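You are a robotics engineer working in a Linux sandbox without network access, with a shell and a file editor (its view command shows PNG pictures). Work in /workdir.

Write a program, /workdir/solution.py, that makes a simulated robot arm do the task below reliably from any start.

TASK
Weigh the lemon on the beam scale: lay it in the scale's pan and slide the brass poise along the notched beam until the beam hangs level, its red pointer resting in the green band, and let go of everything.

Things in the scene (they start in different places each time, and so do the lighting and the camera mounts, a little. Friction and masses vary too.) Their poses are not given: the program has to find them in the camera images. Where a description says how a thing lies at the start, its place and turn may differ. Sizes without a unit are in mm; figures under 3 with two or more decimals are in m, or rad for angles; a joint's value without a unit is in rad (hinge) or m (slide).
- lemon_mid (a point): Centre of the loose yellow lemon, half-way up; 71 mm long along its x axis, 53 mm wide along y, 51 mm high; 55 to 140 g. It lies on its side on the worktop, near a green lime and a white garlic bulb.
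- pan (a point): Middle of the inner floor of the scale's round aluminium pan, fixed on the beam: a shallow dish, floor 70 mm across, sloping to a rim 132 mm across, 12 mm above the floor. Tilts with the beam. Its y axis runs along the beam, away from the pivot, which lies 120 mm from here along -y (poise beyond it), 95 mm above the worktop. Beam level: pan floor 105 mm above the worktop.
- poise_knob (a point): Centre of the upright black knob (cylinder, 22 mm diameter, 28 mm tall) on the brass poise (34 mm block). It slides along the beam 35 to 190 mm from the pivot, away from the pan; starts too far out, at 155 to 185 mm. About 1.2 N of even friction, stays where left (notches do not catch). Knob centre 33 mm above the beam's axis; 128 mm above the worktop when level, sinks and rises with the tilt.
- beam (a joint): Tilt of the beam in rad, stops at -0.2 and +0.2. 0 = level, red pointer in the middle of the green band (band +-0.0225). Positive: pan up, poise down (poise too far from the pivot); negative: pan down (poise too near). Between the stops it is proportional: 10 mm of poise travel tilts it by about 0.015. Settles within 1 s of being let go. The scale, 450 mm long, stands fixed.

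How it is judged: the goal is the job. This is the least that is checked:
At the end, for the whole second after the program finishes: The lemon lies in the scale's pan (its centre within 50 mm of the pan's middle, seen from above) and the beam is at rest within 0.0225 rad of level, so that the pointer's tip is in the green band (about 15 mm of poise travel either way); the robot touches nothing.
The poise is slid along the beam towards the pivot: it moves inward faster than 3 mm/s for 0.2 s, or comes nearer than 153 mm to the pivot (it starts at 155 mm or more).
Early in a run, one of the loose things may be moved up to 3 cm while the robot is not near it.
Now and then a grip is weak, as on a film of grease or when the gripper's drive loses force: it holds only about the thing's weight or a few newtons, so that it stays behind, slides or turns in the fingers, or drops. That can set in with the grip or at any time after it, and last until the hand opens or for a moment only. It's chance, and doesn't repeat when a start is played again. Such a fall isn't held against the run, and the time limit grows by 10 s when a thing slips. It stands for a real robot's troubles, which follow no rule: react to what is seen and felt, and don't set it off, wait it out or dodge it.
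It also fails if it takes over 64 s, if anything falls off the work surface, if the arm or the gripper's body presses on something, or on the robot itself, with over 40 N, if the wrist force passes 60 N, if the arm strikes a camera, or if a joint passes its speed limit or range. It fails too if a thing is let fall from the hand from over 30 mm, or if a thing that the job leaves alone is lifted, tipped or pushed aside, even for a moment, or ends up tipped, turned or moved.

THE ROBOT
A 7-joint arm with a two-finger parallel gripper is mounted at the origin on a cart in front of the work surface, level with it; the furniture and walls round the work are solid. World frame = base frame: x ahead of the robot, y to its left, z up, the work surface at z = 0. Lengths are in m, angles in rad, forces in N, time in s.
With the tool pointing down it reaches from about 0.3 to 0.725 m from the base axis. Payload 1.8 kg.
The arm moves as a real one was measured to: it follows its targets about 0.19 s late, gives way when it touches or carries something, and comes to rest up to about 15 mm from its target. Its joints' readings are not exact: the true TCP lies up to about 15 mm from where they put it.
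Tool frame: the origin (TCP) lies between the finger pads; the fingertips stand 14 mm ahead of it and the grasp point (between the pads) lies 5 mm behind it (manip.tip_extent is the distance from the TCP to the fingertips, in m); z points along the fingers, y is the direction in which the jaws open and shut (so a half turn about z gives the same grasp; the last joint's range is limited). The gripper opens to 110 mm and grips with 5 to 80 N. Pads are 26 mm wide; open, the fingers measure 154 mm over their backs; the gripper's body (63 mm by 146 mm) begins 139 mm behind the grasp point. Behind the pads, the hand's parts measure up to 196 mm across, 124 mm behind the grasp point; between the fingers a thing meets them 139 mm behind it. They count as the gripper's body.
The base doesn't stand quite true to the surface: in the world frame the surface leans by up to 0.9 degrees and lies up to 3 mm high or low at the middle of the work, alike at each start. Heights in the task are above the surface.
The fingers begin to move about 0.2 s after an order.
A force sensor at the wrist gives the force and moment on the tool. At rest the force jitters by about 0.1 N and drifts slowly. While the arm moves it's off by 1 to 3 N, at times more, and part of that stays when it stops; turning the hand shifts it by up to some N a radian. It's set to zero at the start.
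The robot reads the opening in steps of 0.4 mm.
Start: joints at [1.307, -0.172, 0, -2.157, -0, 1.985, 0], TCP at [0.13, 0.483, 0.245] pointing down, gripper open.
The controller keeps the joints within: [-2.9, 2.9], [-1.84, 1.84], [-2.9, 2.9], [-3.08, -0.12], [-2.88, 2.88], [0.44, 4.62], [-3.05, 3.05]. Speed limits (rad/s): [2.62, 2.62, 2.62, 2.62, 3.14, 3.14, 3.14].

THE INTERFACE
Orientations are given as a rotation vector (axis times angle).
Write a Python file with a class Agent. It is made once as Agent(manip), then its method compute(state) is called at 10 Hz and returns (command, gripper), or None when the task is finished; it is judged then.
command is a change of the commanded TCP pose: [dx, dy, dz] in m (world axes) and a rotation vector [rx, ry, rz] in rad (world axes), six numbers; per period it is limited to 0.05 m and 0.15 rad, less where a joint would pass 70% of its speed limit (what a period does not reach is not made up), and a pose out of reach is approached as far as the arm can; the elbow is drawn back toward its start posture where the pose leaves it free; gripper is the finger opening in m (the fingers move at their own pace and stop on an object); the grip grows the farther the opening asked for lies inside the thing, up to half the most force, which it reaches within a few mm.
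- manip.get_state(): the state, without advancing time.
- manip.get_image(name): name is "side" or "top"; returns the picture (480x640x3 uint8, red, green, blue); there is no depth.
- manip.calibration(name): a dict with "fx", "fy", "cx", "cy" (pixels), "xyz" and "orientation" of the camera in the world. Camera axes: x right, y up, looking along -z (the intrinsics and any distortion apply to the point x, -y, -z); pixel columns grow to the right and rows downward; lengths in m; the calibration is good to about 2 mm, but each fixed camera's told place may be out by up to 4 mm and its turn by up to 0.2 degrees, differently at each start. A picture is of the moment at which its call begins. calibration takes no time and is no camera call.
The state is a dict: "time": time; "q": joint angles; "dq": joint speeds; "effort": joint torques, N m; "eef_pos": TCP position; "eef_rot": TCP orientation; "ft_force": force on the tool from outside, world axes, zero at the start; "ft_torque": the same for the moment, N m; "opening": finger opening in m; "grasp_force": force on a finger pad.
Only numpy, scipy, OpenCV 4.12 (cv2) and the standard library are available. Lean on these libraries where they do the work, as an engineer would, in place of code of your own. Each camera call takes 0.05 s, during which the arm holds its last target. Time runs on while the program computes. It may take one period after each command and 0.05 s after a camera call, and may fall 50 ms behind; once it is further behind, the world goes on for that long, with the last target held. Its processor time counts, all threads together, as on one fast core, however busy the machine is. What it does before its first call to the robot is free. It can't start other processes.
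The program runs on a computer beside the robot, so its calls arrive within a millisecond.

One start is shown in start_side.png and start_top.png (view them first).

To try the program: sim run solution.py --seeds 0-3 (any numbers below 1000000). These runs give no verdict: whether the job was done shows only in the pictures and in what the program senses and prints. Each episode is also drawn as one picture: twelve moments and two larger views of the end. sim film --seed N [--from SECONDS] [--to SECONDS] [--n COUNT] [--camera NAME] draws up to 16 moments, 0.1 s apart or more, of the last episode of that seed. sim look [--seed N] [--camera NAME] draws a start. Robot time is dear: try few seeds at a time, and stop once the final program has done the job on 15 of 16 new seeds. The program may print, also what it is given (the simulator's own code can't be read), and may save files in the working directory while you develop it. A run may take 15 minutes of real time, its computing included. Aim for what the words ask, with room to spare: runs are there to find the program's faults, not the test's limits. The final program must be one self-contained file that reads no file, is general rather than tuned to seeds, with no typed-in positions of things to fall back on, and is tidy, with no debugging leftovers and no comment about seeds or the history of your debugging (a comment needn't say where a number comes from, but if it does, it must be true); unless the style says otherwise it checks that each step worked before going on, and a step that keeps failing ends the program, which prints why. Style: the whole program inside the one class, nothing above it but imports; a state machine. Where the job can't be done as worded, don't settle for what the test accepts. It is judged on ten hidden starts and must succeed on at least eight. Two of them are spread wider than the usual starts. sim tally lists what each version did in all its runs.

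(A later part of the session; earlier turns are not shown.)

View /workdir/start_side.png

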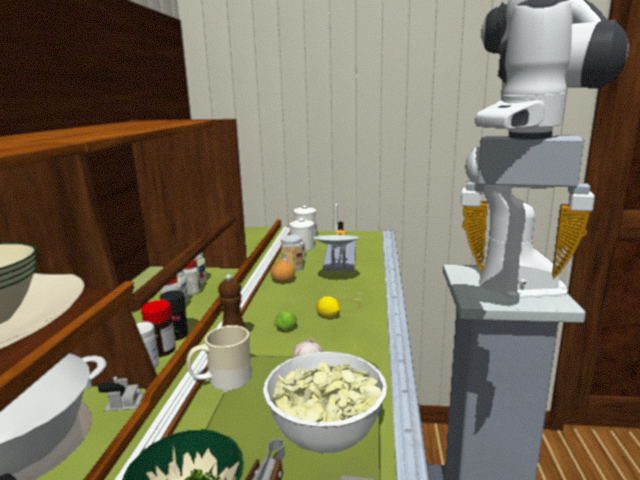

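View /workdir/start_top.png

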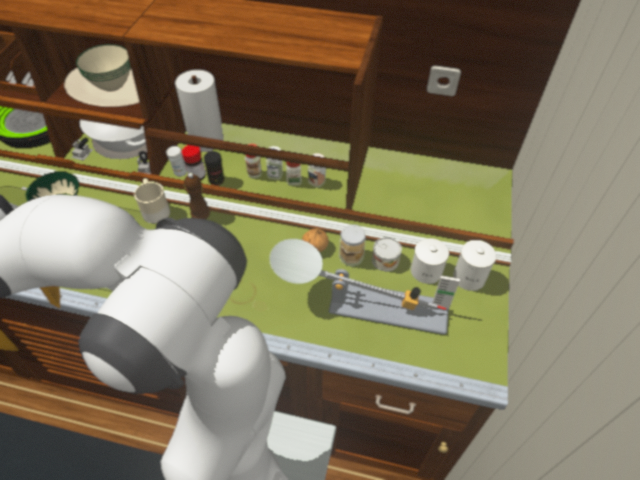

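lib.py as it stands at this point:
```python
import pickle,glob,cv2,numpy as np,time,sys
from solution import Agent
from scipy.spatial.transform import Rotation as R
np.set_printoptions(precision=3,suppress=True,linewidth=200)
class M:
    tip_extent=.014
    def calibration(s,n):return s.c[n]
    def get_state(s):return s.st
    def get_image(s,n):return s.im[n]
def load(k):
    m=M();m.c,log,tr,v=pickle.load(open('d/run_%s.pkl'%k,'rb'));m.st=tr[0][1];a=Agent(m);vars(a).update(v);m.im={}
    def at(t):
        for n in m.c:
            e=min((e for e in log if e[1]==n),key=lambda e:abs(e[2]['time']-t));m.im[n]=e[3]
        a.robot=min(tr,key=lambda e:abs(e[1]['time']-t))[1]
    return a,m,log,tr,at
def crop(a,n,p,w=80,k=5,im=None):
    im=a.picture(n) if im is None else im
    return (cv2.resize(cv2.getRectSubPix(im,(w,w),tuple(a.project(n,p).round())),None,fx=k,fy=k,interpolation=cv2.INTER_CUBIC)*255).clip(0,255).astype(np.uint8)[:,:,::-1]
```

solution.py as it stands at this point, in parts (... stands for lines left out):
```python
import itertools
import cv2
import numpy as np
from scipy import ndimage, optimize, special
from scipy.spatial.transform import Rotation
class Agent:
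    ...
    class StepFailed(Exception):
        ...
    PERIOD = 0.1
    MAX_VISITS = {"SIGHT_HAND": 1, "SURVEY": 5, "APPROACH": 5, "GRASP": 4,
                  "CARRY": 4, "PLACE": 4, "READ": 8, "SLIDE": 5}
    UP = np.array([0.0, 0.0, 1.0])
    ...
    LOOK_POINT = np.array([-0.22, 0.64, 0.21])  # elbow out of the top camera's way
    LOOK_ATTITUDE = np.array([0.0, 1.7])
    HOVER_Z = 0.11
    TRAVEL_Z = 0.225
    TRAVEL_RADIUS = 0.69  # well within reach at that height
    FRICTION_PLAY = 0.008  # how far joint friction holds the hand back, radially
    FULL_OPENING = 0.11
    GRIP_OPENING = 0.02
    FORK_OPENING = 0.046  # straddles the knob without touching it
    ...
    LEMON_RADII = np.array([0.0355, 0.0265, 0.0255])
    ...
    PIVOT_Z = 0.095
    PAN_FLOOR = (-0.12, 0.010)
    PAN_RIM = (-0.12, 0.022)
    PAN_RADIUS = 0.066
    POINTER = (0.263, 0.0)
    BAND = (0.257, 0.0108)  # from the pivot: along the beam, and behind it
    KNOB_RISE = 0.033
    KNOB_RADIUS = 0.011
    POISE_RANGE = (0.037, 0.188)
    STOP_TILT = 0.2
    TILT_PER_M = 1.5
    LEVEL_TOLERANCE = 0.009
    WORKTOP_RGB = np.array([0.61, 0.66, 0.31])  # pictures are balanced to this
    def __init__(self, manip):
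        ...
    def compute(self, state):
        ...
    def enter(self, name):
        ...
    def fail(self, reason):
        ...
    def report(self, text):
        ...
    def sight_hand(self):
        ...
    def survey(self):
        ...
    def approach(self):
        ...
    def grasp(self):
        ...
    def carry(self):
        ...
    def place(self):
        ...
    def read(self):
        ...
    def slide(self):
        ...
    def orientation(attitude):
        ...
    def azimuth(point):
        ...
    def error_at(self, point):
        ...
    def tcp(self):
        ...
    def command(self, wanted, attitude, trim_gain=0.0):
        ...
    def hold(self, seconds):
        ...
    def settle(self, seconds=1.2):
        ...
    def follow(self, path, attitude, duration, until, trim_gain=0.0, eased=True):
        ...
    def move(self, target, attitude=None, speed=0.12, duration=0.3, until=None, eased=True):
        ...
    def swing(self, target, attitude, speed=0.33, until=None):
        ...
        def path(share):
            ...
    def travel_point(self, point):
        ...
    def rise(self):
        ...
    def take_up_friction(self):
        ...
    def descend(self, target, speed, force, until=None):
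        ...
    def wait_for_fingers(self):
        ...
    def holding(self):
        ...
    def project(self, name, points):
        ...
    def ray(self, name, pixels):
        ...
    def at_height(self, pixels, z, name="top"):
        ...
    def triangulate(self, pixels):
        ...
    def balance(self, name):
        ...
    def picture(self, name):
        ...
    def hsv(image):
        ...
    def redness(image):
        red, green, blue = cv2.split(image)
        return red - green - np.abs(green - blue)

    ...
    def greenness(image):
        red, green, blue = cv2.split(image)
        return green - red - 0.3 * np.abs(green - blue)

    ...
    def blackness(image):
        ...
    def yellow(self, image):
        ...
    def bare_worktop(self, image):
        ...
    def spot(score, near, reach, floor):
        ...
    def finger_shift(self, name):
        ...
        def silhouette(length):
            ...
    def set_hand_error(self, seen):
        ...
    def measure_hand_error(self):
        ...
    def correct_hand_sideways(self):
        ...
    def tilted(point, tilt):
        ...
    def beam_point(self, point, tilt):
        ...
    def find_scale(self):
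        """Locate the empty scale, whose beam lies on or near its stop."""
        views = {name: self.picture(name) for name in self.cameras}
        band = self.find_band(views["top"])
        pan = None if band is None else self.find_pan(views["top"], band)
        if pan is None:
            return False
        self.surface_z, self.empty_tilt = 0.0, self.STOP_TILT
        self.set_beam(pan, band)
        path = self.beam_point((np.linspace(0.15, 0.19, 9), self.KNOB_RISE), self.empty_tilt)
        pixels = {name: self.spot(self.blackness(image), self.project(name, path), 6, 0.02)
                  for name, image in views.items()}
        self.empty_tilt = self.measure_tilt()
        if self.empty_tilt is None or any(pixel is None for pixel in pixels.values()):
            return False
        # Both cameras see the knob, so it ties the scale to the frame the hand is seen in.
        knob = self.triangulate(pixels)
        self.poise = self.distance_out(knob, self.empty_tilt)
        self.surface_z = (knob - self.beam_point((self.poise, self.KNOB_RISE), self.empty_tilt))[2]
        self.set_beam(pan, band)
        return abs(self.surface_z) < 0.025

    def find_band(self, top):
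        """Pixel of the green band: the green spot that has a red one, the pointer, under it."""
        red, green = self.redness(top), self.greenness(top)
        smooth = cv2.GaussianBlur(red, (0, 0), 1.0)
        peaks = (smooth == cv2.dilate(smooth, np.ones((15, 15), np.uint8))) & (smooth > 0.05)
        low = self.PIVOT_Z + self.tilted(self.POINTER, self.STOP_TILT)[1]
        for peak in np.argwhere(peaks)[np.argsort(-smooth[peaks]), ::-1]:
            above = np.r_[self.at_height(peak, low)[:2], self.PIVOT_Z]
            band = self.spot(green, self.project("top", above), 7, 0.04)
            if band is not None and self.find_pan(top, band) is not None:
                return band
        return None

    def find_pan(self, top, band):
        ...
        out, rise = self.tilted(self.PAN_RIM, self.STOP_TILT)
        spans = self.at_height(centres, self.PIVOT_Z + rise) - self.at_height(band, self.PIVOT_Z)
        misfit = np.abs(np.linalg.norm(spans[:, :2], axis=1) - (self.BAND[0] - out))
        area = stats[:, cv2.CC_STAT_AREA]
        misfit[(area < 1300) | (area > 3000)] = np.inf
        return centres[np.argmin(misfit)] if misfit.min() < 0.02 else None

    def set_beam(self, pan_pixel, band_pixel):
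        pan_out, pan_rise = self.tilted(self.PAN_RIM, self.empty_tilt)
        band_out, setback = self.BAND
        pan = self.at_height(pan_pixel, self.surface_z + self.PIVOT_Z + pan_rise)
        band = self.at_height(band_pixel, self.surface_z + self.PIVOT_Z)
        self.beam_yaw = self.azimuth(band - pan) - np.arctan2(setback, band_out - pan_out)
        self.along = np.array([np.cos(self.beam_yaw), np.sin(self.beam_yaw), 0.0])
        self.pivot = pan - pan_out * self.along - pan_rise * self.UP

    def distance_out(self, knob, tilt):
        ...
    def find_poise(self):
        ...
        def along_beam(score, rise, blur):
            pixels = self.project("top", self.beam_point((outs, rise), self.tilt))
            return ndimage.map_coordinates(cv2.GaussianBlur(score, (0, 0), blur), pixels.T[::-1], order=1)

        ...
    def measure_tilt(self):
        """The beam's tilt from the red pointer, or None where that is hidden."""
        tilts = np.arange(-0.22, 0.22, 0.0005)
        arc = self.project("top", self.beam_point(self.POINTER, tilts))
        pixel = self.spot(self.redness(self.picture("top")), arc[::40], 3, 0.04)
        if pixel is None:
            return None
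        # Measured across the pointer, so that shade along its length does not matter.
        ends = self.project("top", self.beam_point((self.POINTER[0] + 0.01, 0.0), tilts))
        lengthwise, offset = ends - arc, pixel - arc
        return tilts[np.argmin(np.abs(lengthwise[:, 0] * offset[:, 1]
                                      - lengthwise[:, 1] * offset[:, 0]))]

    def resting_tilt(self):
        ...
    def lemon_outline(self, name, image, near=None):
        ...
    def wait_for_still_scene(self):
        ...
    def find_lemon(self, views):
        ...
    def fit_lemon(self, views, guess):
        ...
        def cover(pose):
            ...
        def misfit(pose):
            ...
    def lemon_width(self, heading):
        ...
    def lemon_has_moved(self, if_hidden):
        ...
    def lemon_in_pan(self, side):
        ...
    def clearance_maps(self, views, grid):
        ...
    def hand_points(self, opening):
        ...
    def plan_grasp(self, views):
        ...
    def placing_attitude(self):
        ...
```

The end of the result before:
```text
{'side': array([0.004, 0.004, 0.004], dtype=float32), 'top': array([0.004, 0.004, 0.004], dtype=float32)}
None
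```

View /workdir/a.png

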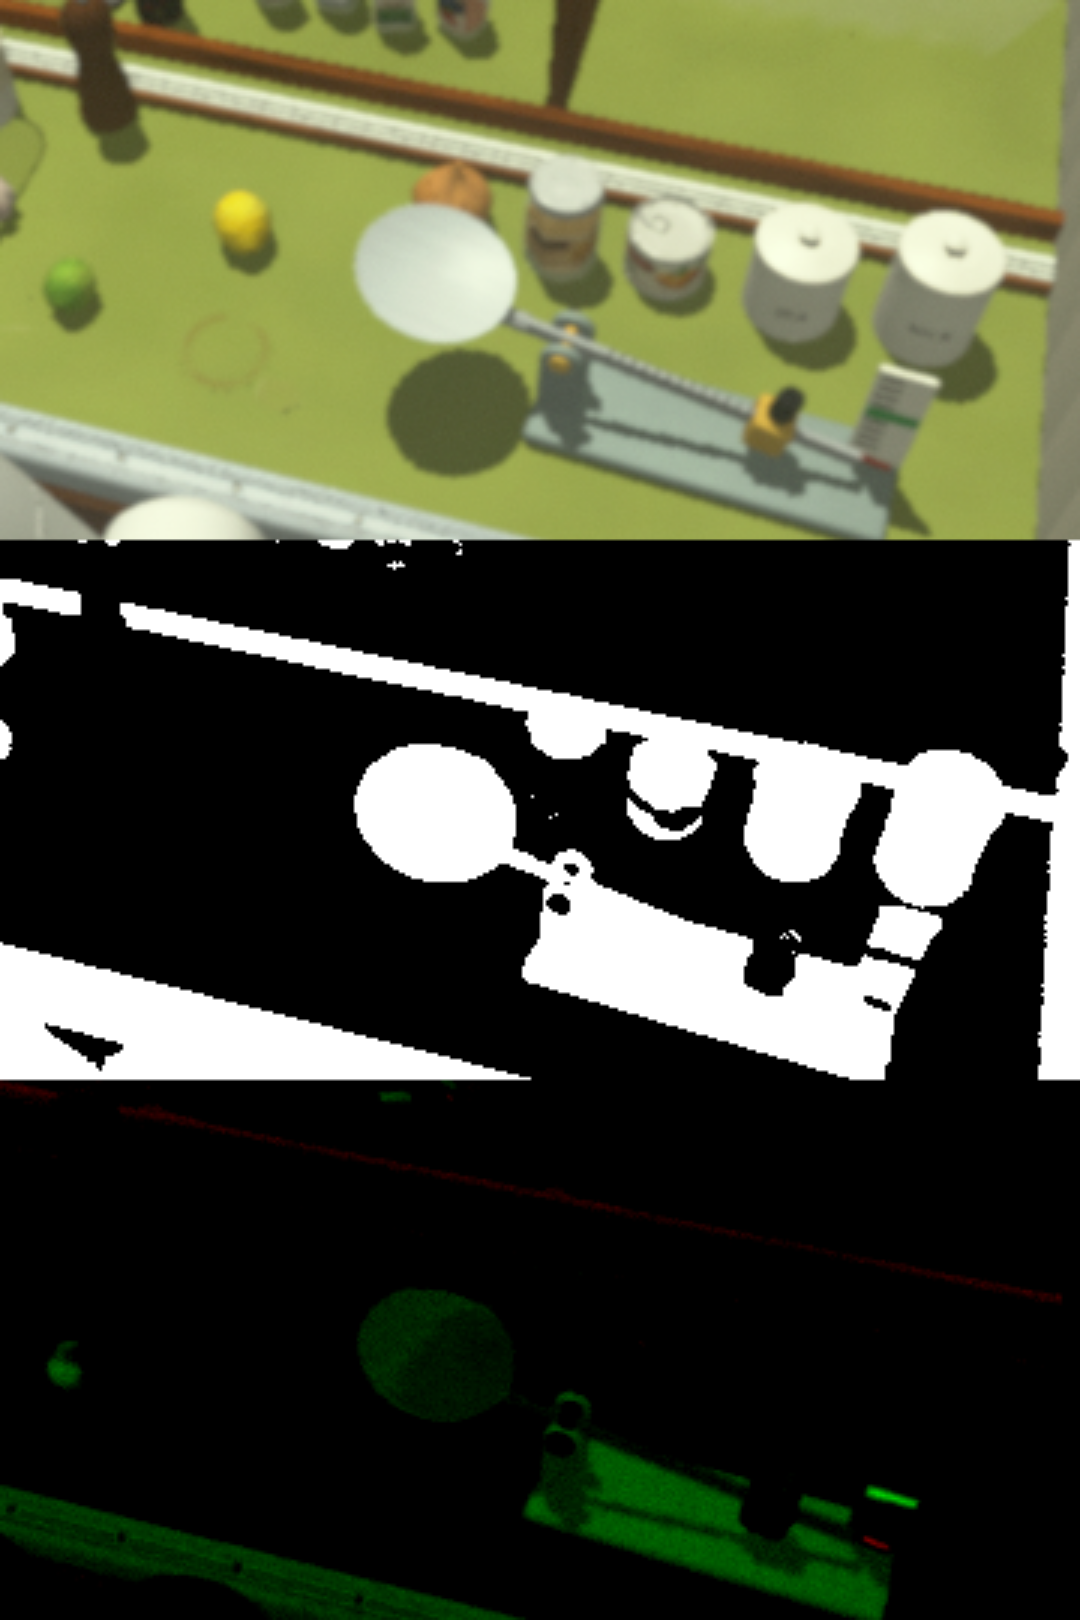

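```bash
cd /workdir; cp solution.py old.py; python3 - <<'E'
s=open('solution.py').read()
def rep(a,b):
    global s
    assert s.count(a)==1,(s.count(a),a); s=s.replace(a,b)
rep("return red - green - np.abs(green - blue)","return (red - green - 0.7 * np.abs(green - blue)) / (red + 0.2)")
rep("return green - red - 0.3 * np.abs(green - blue)","return (green - red - 0.3 * np.abs(green - blue)) / (green + 0.2)")
rep('above), 7, 0.04)','above), 7, 0.08)')
rep("arc[::40], 3, 0.04)","arc[::40], 3, 0.045)")
rep("(smooth > 0.05)","(smooth > 0.04)")
rep("""            return ndimage.map_coordinates(cv2.GaussianBlur(score, (0, 0), blur), pixels.T[::-1], order=1)""","""            smooth = cv2.GaussianBlur(score, (0, 0), blur)
            return ndimage.map_coordinates(smooth, pixels.T[::-1], order=1)""")
open('solution.py','w').write(s)
E
python3 - <<'E'
from lib import *
import old
for f in sorted(glob.glob('d/run_*')):
  a,m,log,tr,at=load(f[6:-4]);at(3);b=old.Agent(m);b.gain=a.gain;t=time.process_time();ok=a.find_scale();t=time.process_time()-t;b.find_scale()
  u=a.project('top',a.beam_point(a.POINTER,a.empty_tilt)).astype(int);im=a.picture('top')
  r=cv2.GaussianBlur(a.redness(im),(0,0),.7)[u[1]-25:u[1]+5,u[0]-8:u[0]+8];g=cv2.GaussianBlur(a.greenness(im),(0,0),.7)[u[1]-25:u[1]+5,u[0]-8:u[0]+8]
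  e=a.empty_tilt;at(99)
  print(f[6:-4],ok,'cpu %.2f poise %.0f tilt new %.4f old %.4f | end new %.4f old %.4f | red %.2f bg %.2f green %.2f bg %.2f'%(t,a.poise*1e3,e,b.empty_tilt or 0,a.measure_tilt(),b.measure_tilt() if b.pivot is not None else 0,r.max(),r[:18].max(),g.max(),g[-10:].max()))
E
mkdir -p L; for s in $(seq 200 259); do f=$(sim look --seed $s --camera top | sed 's/picture: //'); mv $f L/top_$s.png; done; ls L | wc -l
```

```text
2575919 True cpu 0.15 poise 175 tilt new 0.1995 old 0.0000 | end new 0.1995 old 0.0000 | red 0.12 bg -0.07 green 0.15 bg 0.04
2603318 True cpu 0.07 poise 163 tilt new 0.1870 old 0.1880 | end new -0.0045 old -0.0035 | red 0.46 bg -0.01 green 0.22 bg 0.04
2603850 True cpu 0.06 poise 169 tilt new 0.2010 old 0.2005 | end new 0.0045 old 0.0045 | red 0.48 bg -0.01 green 0.21 bg 0.05
2621851 True cpu 0.06 poise 164 tilt new 0.1895 old 0.1885 | end new -0.0125 old -0.0125 | red 0.46 bg -0.08 green 0.26 bg 0.04
2623597 True cpu 0.06 poise 157 tilt new 0.1780 old 0.1785 | end new 0.0030 old 0.0035 | red 0.42 bg -0.05 green 0.26 bg 0.02
2628662 True cpu 0.06 poise 157 tilt new 0.1780 old 0.1785 | end new 0.0005 old 0.0010 | red 0.35 bg -0.09 green 0.16 bg 0.03
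2743941 True cpu 0.05 poise 168 tilt new 0.1960 old 0.1955 | end new 0.0000 old 0.0000 | red 0.36 bg -0.04 green 0.17 bg 0.03
2764358 True cpu 0.05 poise 180 tilt new 0.1965 old 0.1970 | end new -0.0005 old 0.0000 | red 0.48 bg 0.00 green 0.26 bg 0.04
2771594 True cpu 0.05 poise 166 tilt new 0.1900 old 0.1895 | end new -0.0020 old -0.0020 | red 0.52 bg -0.02 green 0.22 bg 0.06
2778796 True cpu 0.06 poise 172 tilt new 0.1980 old 0.1985 | end new 0.0055 old 0.0060 | red 0.40 bg -0.04 green 0.22 bg 0.06
2781611 True cpu 0.05 poise 184 tilt new 0.2000 old 0.2000 | end new 0.0045 old 0.0050 | red 0.23 bg -0.08 green 0.14 bg 0.03
2812059 True cpu 0.05 poise 164 tilt new 0.1910 old 0.1925 | end new 0.0060 old 0.0065 | red 0.46 bg -0.03 green 0.24 bg 0.03
2817805 True cpu 0.05 poise 163 tilt new 0.1875 old 0.1885 | end new 0.0010 old 0.0025 | red 0.48 bg -0.02 green 0.22 bg 0.05
2845818 True cpu 0.05 poise 155 tilt new 0.1835 old 0.1830 | end new 0.0040 old 0.0040 | red 0.30 bg -0.06 green 0.25 bg 0.07
2857980 True cpu 0.05 poise 169 tilt new 0.1955 old 0.1950 | end new 0.0020 old 0.0025 | red 0.32 bg -0.01 green 0.24 bg 0.05
2868292 True cpu 0.05 poise 154 tilt new 0.1795 old 0.1805 | end new 0.0020 old 0.0035 | red 0.48 bg 0.01 green 0.25 bg 0.01
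2869744 True cpu 0.05 poise 163 tilt new 0.1910 old 0.1900 | end new 0.0000 old 0.0000 | red 0.44 bg -0.02 green 0.22 bg 0.05
2878322 True cpu 0.05 poise 180 tilt new 0.2010 old 0.2015 | end new -0.0020 old -0.0010 | red 0.46 bg -0.03 green 0.28 bg 0.03
2904617 True cpu 0.05 poise 177 tilt new 0.1990 old 0.1980 | end new 0.0060 old 0.0060 | red 0.33 bg -0.01 green 0.24 bg 0.03
2943529 True cpu 0.05 poise 181 tilt new 0.2005 old 0.2000 | end new 0.0035 old 0.0035 | red 0.18 bg -0.09 green 0.12 bg 0.02
2961050 True cpu 0.05 poise 183 tilt new 0.1995 old 0.1995 | end new 0.0015 old 0.0020 | red 0.39 bg -0.08 green 0.28 bg 0.08
60
```

```bash
cd /workdir; cat > looks.py <<'E'
from lib import *
a,m,log,tr,at=load('2621851');V=[]
for f in sorted(glob.glob('L/top*')):
  m.im={'top':cv2.imread(f)[:,:,::-1]};a.balance('top');top=a.picture('top')
  red,green=a.redness(top),a.greenness(top);sm=cv2.GaussianBlur(red,(0,0),1.);g=cv2.GaussianBlur(green,(0,0),.7)
  pk=(sm==cv2.dilate(sm,np.ones((15,15),np.uint8)))&(sm>.04);C=[]
  for p in np.argwhere(pk)[np.argsort(-sm[pk]),::-1]:
    b=a.spot(green,a.project('top',np.r_[a.at_height(p,.0427)[:2],.095]),7,.06)
    if b is not None: C.append((tuple(b.astype(int).tolist()),round(float(sm[p[1],p[0]]),2),round(float(g[int(b[1]+.5),int(b[0]+.5)]),2),a.find_pan(top,b) is not None))
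  band=a.find_band(top);print(f[6:9],band is not None,[c for c in C if c[3] or (c[0][0]>340 and c[0][1]>230)])
  im=m.im['top'].copy()
  if band is not None:
    for u in(band,a.find_pan(top,band)):cv2.circle(im,tuple(u.round().astype(int)),3,(0,0,255),1)
  V.append(im[190:350,190:510,::-1])
cv2.imwrite('a.png',np.vstack([np.hstack(V[i:i+6]) for i in range(0,60,6)]))
E
python3 looks.py
```

View /workdir/a.png

```text
200 True [((462, 314), 0.44, 0.21, True)]
201 False [((437, 288), 0.39, 0.23, False)]
202 False [((382, 282), 0.42, 0.22, False)]
203 True [((426, 287), 0.33, 0.25, True), ((392, 366), 0.12, 0.05, True), ((406, 370), 0.11, 0.05, False), ((474, 385), 0.11, 0.05, False), ((378, 362), 0.11, 0.05, True), ((349, 355), 0.11, 0.05, False), ((457, 381), 0.11, 0.06, False), ((423, 373), 0.11, 0.05, False), ((363, 358), 0.11, 0.05, False), ((447, 378), 0.11, 0.05, False)]
204 True [((429, 298), 0.37, 0.26, True)]
205 True [((494, 313), 0.3, 0.27, True)]
206 True [((466, 308), 0.32, 0.1, True)]
207 True [((414, 299), 0.41, 0.21, True)]
208 True [((452, 310), 0.38, 0.21, True)]
209 False [((382, 308), 0.13, 0.15, False)]
210 True [((460, 298), 0.39, 0.22, True), ((5, 125), 0.11, 0.13, True)]
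211 True [((441, 288), 0.37, 0.22, True)]
212 False [((419, 287), 0.29, 0.12, False)]
213 False [((424, 290), 0.29, 0.13, False)]
214 True [((451, 289), 0.31, 0.14, True)]
215 True [((460, 289), 0.22, 0.23, True)]
216 False [((396, 284), 0.28, 0.22, False)]
217 False [((388, 288), 0.4, 0.2, False)]
218 False [((407, 284), 0.32, 0.2, False)]
219 False [((415, 271), 0.21, 0.14, False)]
220 True [((451, 284), 0.07, 0.09, True)]
221 False [((402, 269), 0.26, 0.16, False)]
222 True [((467, 291), 0.29, 0.1, True)]
223 False [((397, 290), 0.43, 0.21, False)]
224 True [((485, 310), 0.14, 0.11, True)]
225 True [((477, 298), 0.38, 0.22, True), ((17, 123), 0.12, 0.11, True), ((23, 126), 0.11, 0.12, True)]
226 False [((413, 283), 0.29, 0.19, False)]
227 False [((400, 275), 0.15, 0.13, False)]
228 False [((407, 306), 0.13, 0.15, False)]
229 False [((393, 276), 0.29, 0.19, False)]
230 True [((461, 292), 0.4, 0.25, True)]
231 True [((463, 312), 0.33, 0.2, True)]
232 True [((419, 296), 0.43, 0.22, True)]
233 False [((418, 289), 0.32, 0.24, False), ((437, 386), 0.12, 0.05, False), ((411, 379), 0.12, 0.05, False), ((378, 370), 0.12, 0.05, True), ((309, 179), 0.12, 0.12, True), ((428, 383), 0.11, 0.05, False), ((347, 361), 0.11, 0.05, False), ((488, 398), 0.11, 0.05, True), ((456, 389), 0.11, 0.05, False), ((393, 373), 0.11, 0.05, True), ((470, 394), 0.11, 0.05, False)]
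234 False [((389, 270), 0.3, 0.23, False)]
235 True [((459, 320), 0.29, 0.18, True)]
236 False [((419, 293), 0.45, 0.21, False)]
237 True [((430, 289), 0.24, 0.22, True)]
238 True [((461, 306), 0.34, 0.24, True)]
239 True [((418, 305), 0.46, 0.19, True)]
240 True [((451, 303), 0.45, 0.24, True)]
241 True [((428, 286), 0.2, 0.24, True)]
242 True [((456, 294), 0.44, 0.21, True)]
243 True [((439, 286), 0.31, 0.21, True)]
244 True [((480, 295), 0.21, 0.2, False), ((29, 111), 0.13, 0.1, True)]
245 True [((458, 297), 0.28, 0.12, True)]
246 True [((461, 298), 0.41, 0.21, True)]
247 False [((398, 275), 0.4, 0.19, False)]
248 True [((425, 295), 0.28, 0.12, True)]
249 False [((399, 275), 0.35, 0.13, False)]
250 True [((440, 299), 0.36, 0.17, True)]
251 False [((415, 296), 0.42, 0.23, False)]
252 True [((469, 287), 0.42, 0.23, True), ((20, 120), 0.13, 0.1, True)]
253 True [((477, 304), 0.28, 0.19, True)]
254 True [((445, 297), 0.12, 0.14, True)]
255 False [((382, 291), 0.3, 0.17, False)]
256 True [((407, 276), 0.37, 0.24, True), ((7, 119), 0.13, 0.09, True), ((14, 120), 0.13, 0.09, True)]
257 False [((408, 286), 0.18, 0.21, False)]
258 False [((395, 309), 0.37, 0.26, False)]
259 True [((486, 303), 0.28, 0.19, True), ((26, 122), 0.12, 0.1, True)]
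```

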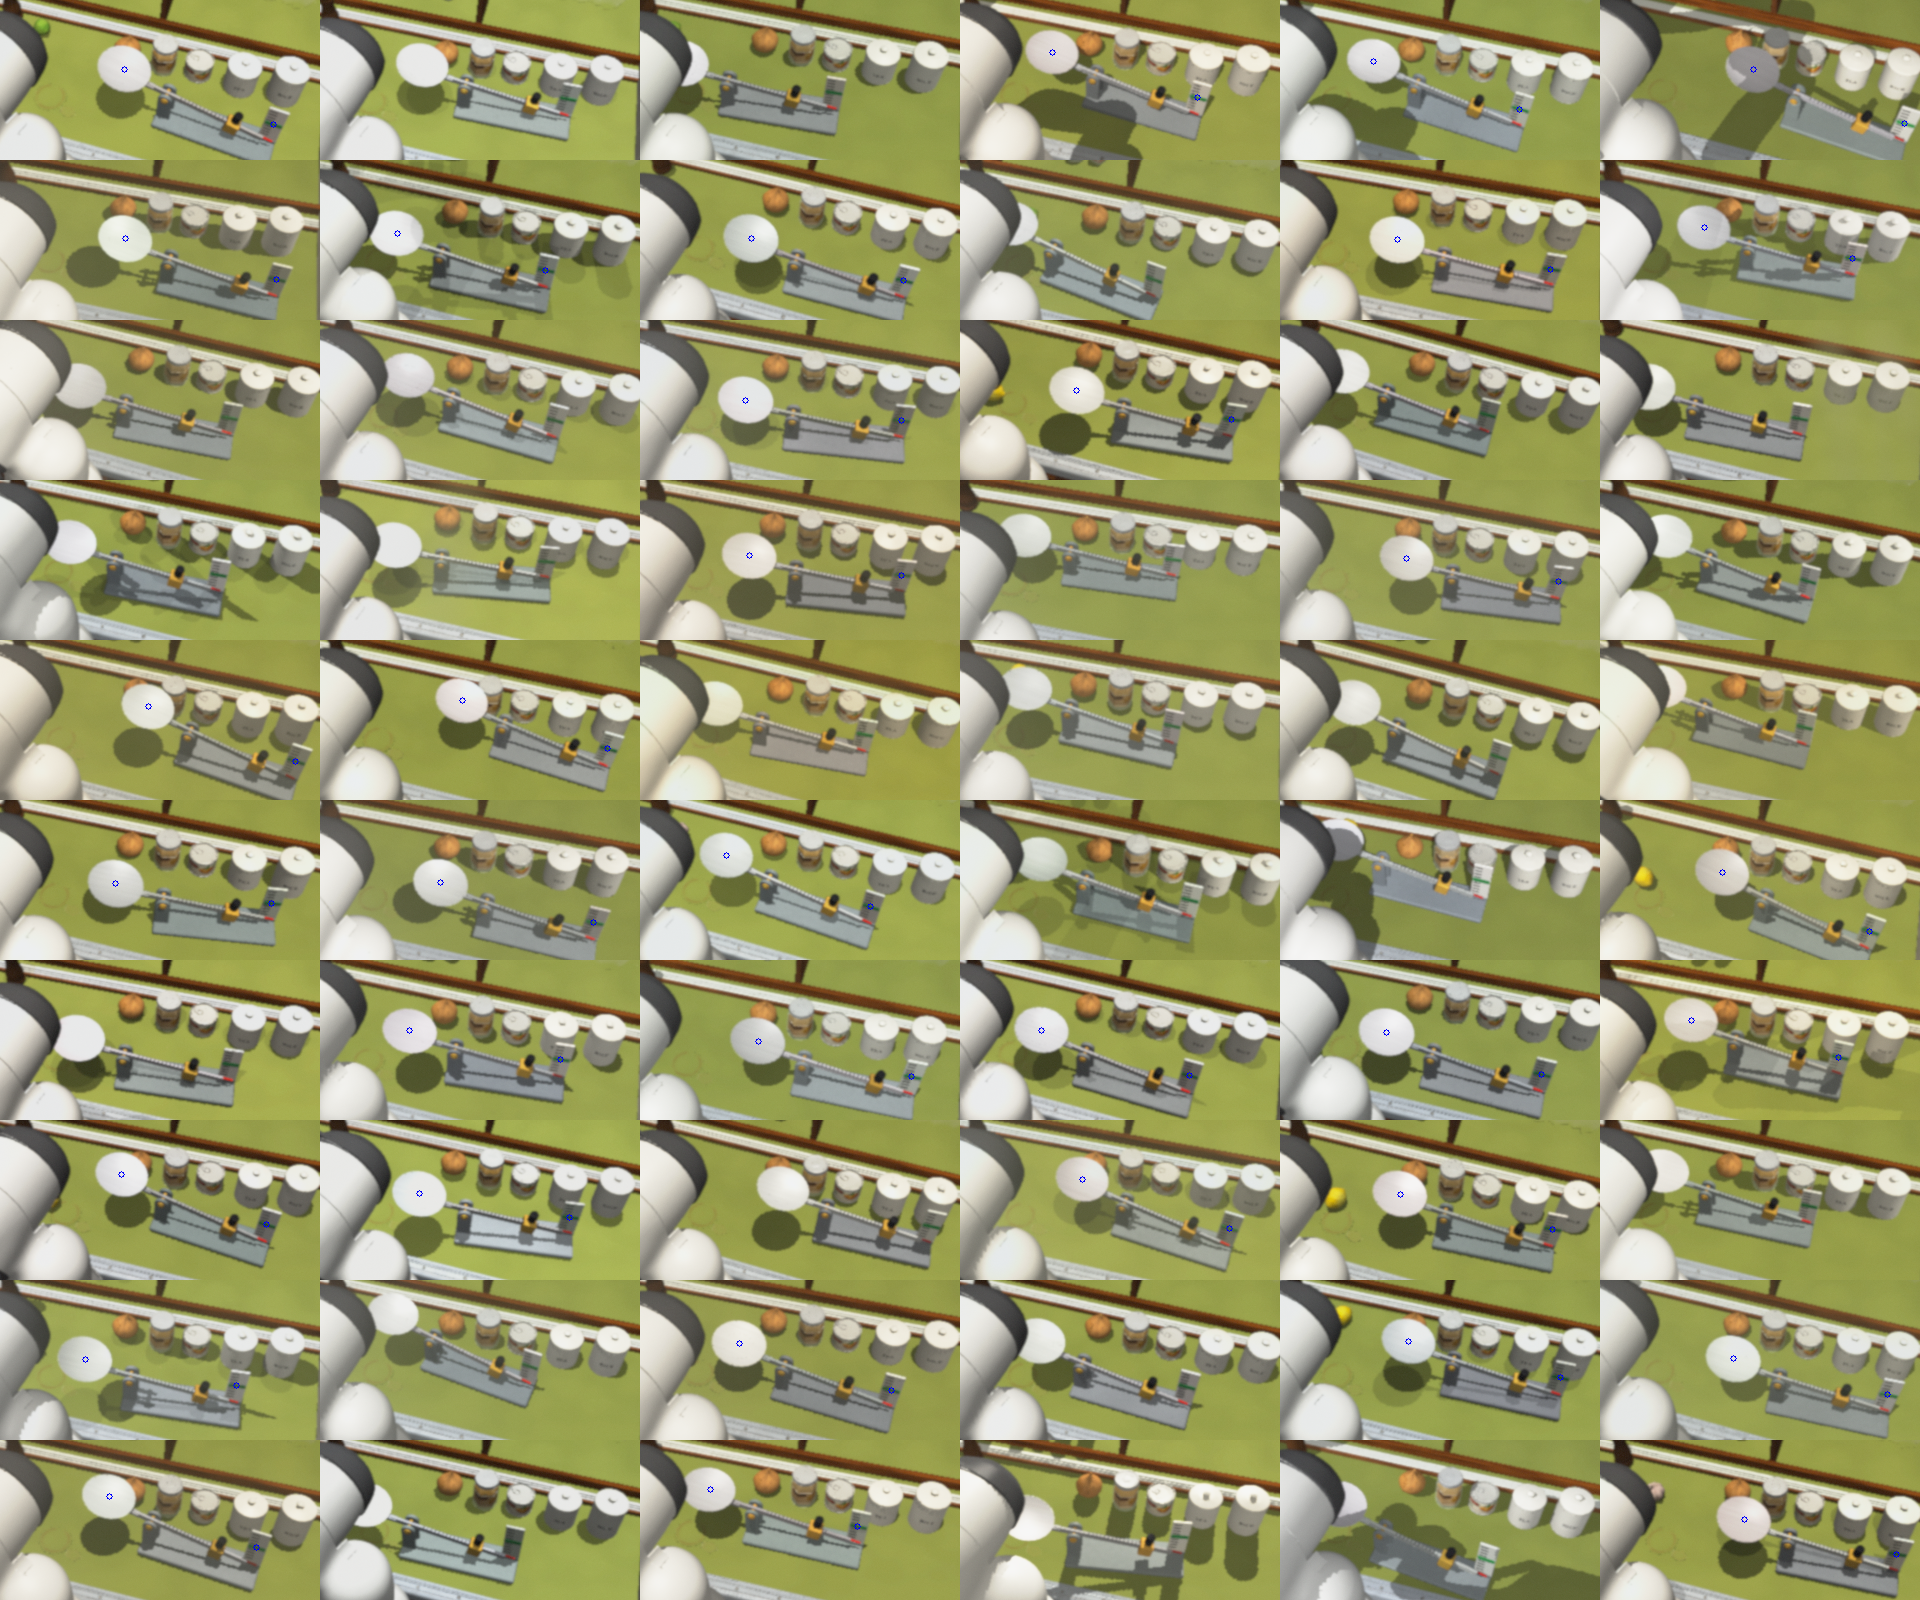

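```bash
cd /workdir; cp solution.py old.py; python3 - <<'E'
s=open('solution.py').read()
def rep(a,b):
    global s
    assert s.count(a)==1,(s.count(a),a); s=s.replace(a,b)
def between(a,b,new):
    global s
    i=s.index(a);j=s.index(b,i);s=s[:i]+new+s[j:]
between("        band = self.find_band(views","        self.surface_z, self.empty_tilt = 0.0",'''        for band in self.find_bands(views["top"]):
            pan = self.find_pan(views["top"], band)
            if pan is not None and self.fit_scale(views, pan, band):
                return True
        return False

    def fit_scale(self, views, pan, band):
        """Place the scale by its pan and band; true if the pointer and the knob bear that out."""
''')
between("    def find_band(","    def set_beam",'''    def find_bands(self, top):
        """Pixels that may be the green band: green spots within reach, over a red one."""
        red = cv2.GaussianBlur(self.redness(top), (0, 0), 1.0)
        green = self.greenness(top)
        peaks = (red == cv2.dilate(red, np.ones((15, 15), np.uint8))) & (red > 0.03)
        low = self.PIVOT_Z + self.tilted(self.POINTER, self.STOP_TILT)[1]
        for peak in np.argwhere(peaks)[np.argsort(-red[peaks]), ::-1]:
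            above = np.r_[self.at_height(peak, low)[:2], self.PIVOT_Z]
            if np.hypot(*above[:2]) < 0.8:
                band = self.spot(green, self.project("top", above), 7, 0.065)
                if band is not None:
                    yield band

    def find_pan(self, top, band):
        """Pixel of the pan's middle: a grey disc of its size, a beam's length from the band."""
        _, saturation, value = self.hsv(top)
        grey = ((saturation < 0.3) & (value > 0.22)).astype(np.float32)
        grey = cv2.GaussianBlur(grey, (0, 0), 1.5)
        out, rise = self.tilted(self.PAN_RIM, self.STOP_TILT)
        # The dial faces the robot, so the pan lies to the left of it.
        heading, span = np.mgrid[-2.3:-0.85:0.005, -0.012:0.013:0.002].reshape(2, -1, 1)
        along = np.stack([np.cos(heading), np.sin(heading), 0 * heading], axis=-1)
        centres = (self.at_height(band, self.PIVOT_Z) + rise * self.UP
                   - (self.BAND[0] - out + span)[..., None] * along)
        downhill = np.cos(self.STOP_TILT) * along - np.sin(self.STOP_TILT) * self.UP
        angles = np.linspace(0, 2 * np.pi, 24, endpoint=False)[:, None]
        spokes = np.cos(angles) * downhill + np.sin(angles) * np.cross(self.UP, along)

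        def grey_share(radius):
            pixels = self.project("top", centres + radius * spokes).astype(np.float32)
            return cv2.remap(grey, pixels, None, cv2.INTER_LINEAR).mean(axis=1)

        contrast = grey_share(self.PAN_RADIUS - 0.005) - grey_share(self.PAN_RADIUS + 0.005)
        best = np.argmax(contrast)
        return self.project("top", centres[best, 0]) if contrast[best] > 0.4 else None

''')
rep("arc[::40], 3, 0.045)","arc[::40], 3, 0.03)")
open('solution.py','w').write(s)
E
python3 - <<'E'
from lib import *
import old
for f in sorted(glob.glob('d/run_*')):
  a,m,log,tr,at=load(f[6:-4]);at(3);b=old.Agent(m);b.gain=a.gain;t=time.process_time();ok=a.find_scale();t=time.process_time()-t;b.find_scale()
  print(f[6:-4],ok,'cpu %.2f'%t,((a.pivot-b.pivot)*1000).round(1),'dyaw %.3f tilt %.4f %.4f'%(a.beam_yaw-b.beam_yaw,a.empty_tilt,b.empty_tilt))
a,m,log,tr,at=load('2621851');V=[]
for f in sorted(glob.glob('L/top*')):
  m.im={'top':cv2.imread(f)[:,:,::-1]};a.balance('top');top=a.picture('top');im=m.im['top'].copy()
  C=[(b,p) for b in a.find_bands(top) for p in [a.find_pan(top,b)] if p is not None]
  if len(C)!=1:print(f,len(C),end='; ')
  for u in (C[0] if C else []):cv2.circle(im,tuple(u.round().astype(int)),3,(0,0,255),1)
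  V.append(im[190:350,190:510,::-1])
cv2.imwrite('a.png',np.vstack([np.hstack(V[i:i+6]) for i in range(0,60,6)]))
E
```

View /workdir/a.png

```text
2575919 True cpu 0.09 [1.5 0.9 0. ] dyaw -0.006 tilt 0.1985 0.1995
2603318 True cpu 0.07 [ 0.2 -0.2  0. ] dyaw -0.001 tilt 0.1875 0.1870
2603850 True cpu 0.04 [ 0.7 -0.7 -0. ] dyaw -0.003 tilt 0.2015 0.2010
2621851 True cpu 0.05 [ 1.2 -1.1 -0.1] dyaw -0.004 tilt 0.1905 0.1895
2623597 True cpu 0.05 [0.6 0.8 0.1] dyaw -0.003 tilt 0.1775 0.1780
2628662 True cpu 0.04 [ 1.7 -0.3 -0. ] dyaw -0.007 tilt 0.1780 0.1780
2743941 True cpu 0.05 [1.8 1.2 0. ] dyaw -0.007 tilt 0.1945 0.1960
2764358 True cpu 0.05 [1.4 1.1 0. ] dyaw -0.006 tilt 0.1955 0.1965
2771594 True cpu 0.05 [ 1.4 -0.4 -0.1] dyaw -0.005 tilt 0.1900 0.1900
2778796 True cpu 0.05 [ 0.7  0.3 -0. ] dyaw -0.003 tilt 0.1975 0.1980
2781611 True cpu 0.05 [1.4 0.5 0. ] dyaw -0.005 tilt 0.1995 0.2000
2812059 True cpu 0.05 [ 1.  -0.6 -0. ] dyaw -0.004 tilt 0.1915 0.1910
2817805 True cpu 0.05 [0.8 0.1 0. ] dyaw -0.003 tilt 0.1875 0.1875
2845818 True cpu 0.04 [ 1.4 -0.5 -0.1] dyaw -0.005 tilt 0.1835 0.1835
2857980 True cpu 0.04 [ 1.6 -0.3  0. ] dyaw -0.006 tilt 0.1960 0.1955
2868292 True cpu 0.05 [ 1.2 -0.8 -0.1] dyaw -0.005 tilt 0.1800 0.1795
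2869744 True cpu 0.05 [1.1 0.5 0. ] dyaw -0.004 tilt 0.1905 0.1910
2878322 True cpu 0.06 [ 1.5  0.8 -0.1] dyaw -0.006 tilt 0.2000 0.2010
2904617 True cpu 0.05 [1.2 1.  0. ] dyaw -0.005 tilt 0.1980 0.1990
2943529 True cpu 0.05 [-6.1  1.2  0. ] dyaw 0.024 tilt 0.2000 0.2005
2961050 True cpu 0.05 [ 1.3 -0.  -0. ] dyaw -0.005 tilt 0.1995 0.1995
L/top_201.png 0; L/top_202.png 0; L/top_203.png 3; L/top_209.png 0; L/top_217.png 0; L/top_223.png 0; L/top_225.png 0; L/top_229.png 0; L/top_234.png 0; L/top_244.png 0; L/top_249.png 0; L/top_255.png 0; L/top_258.png 0;
```

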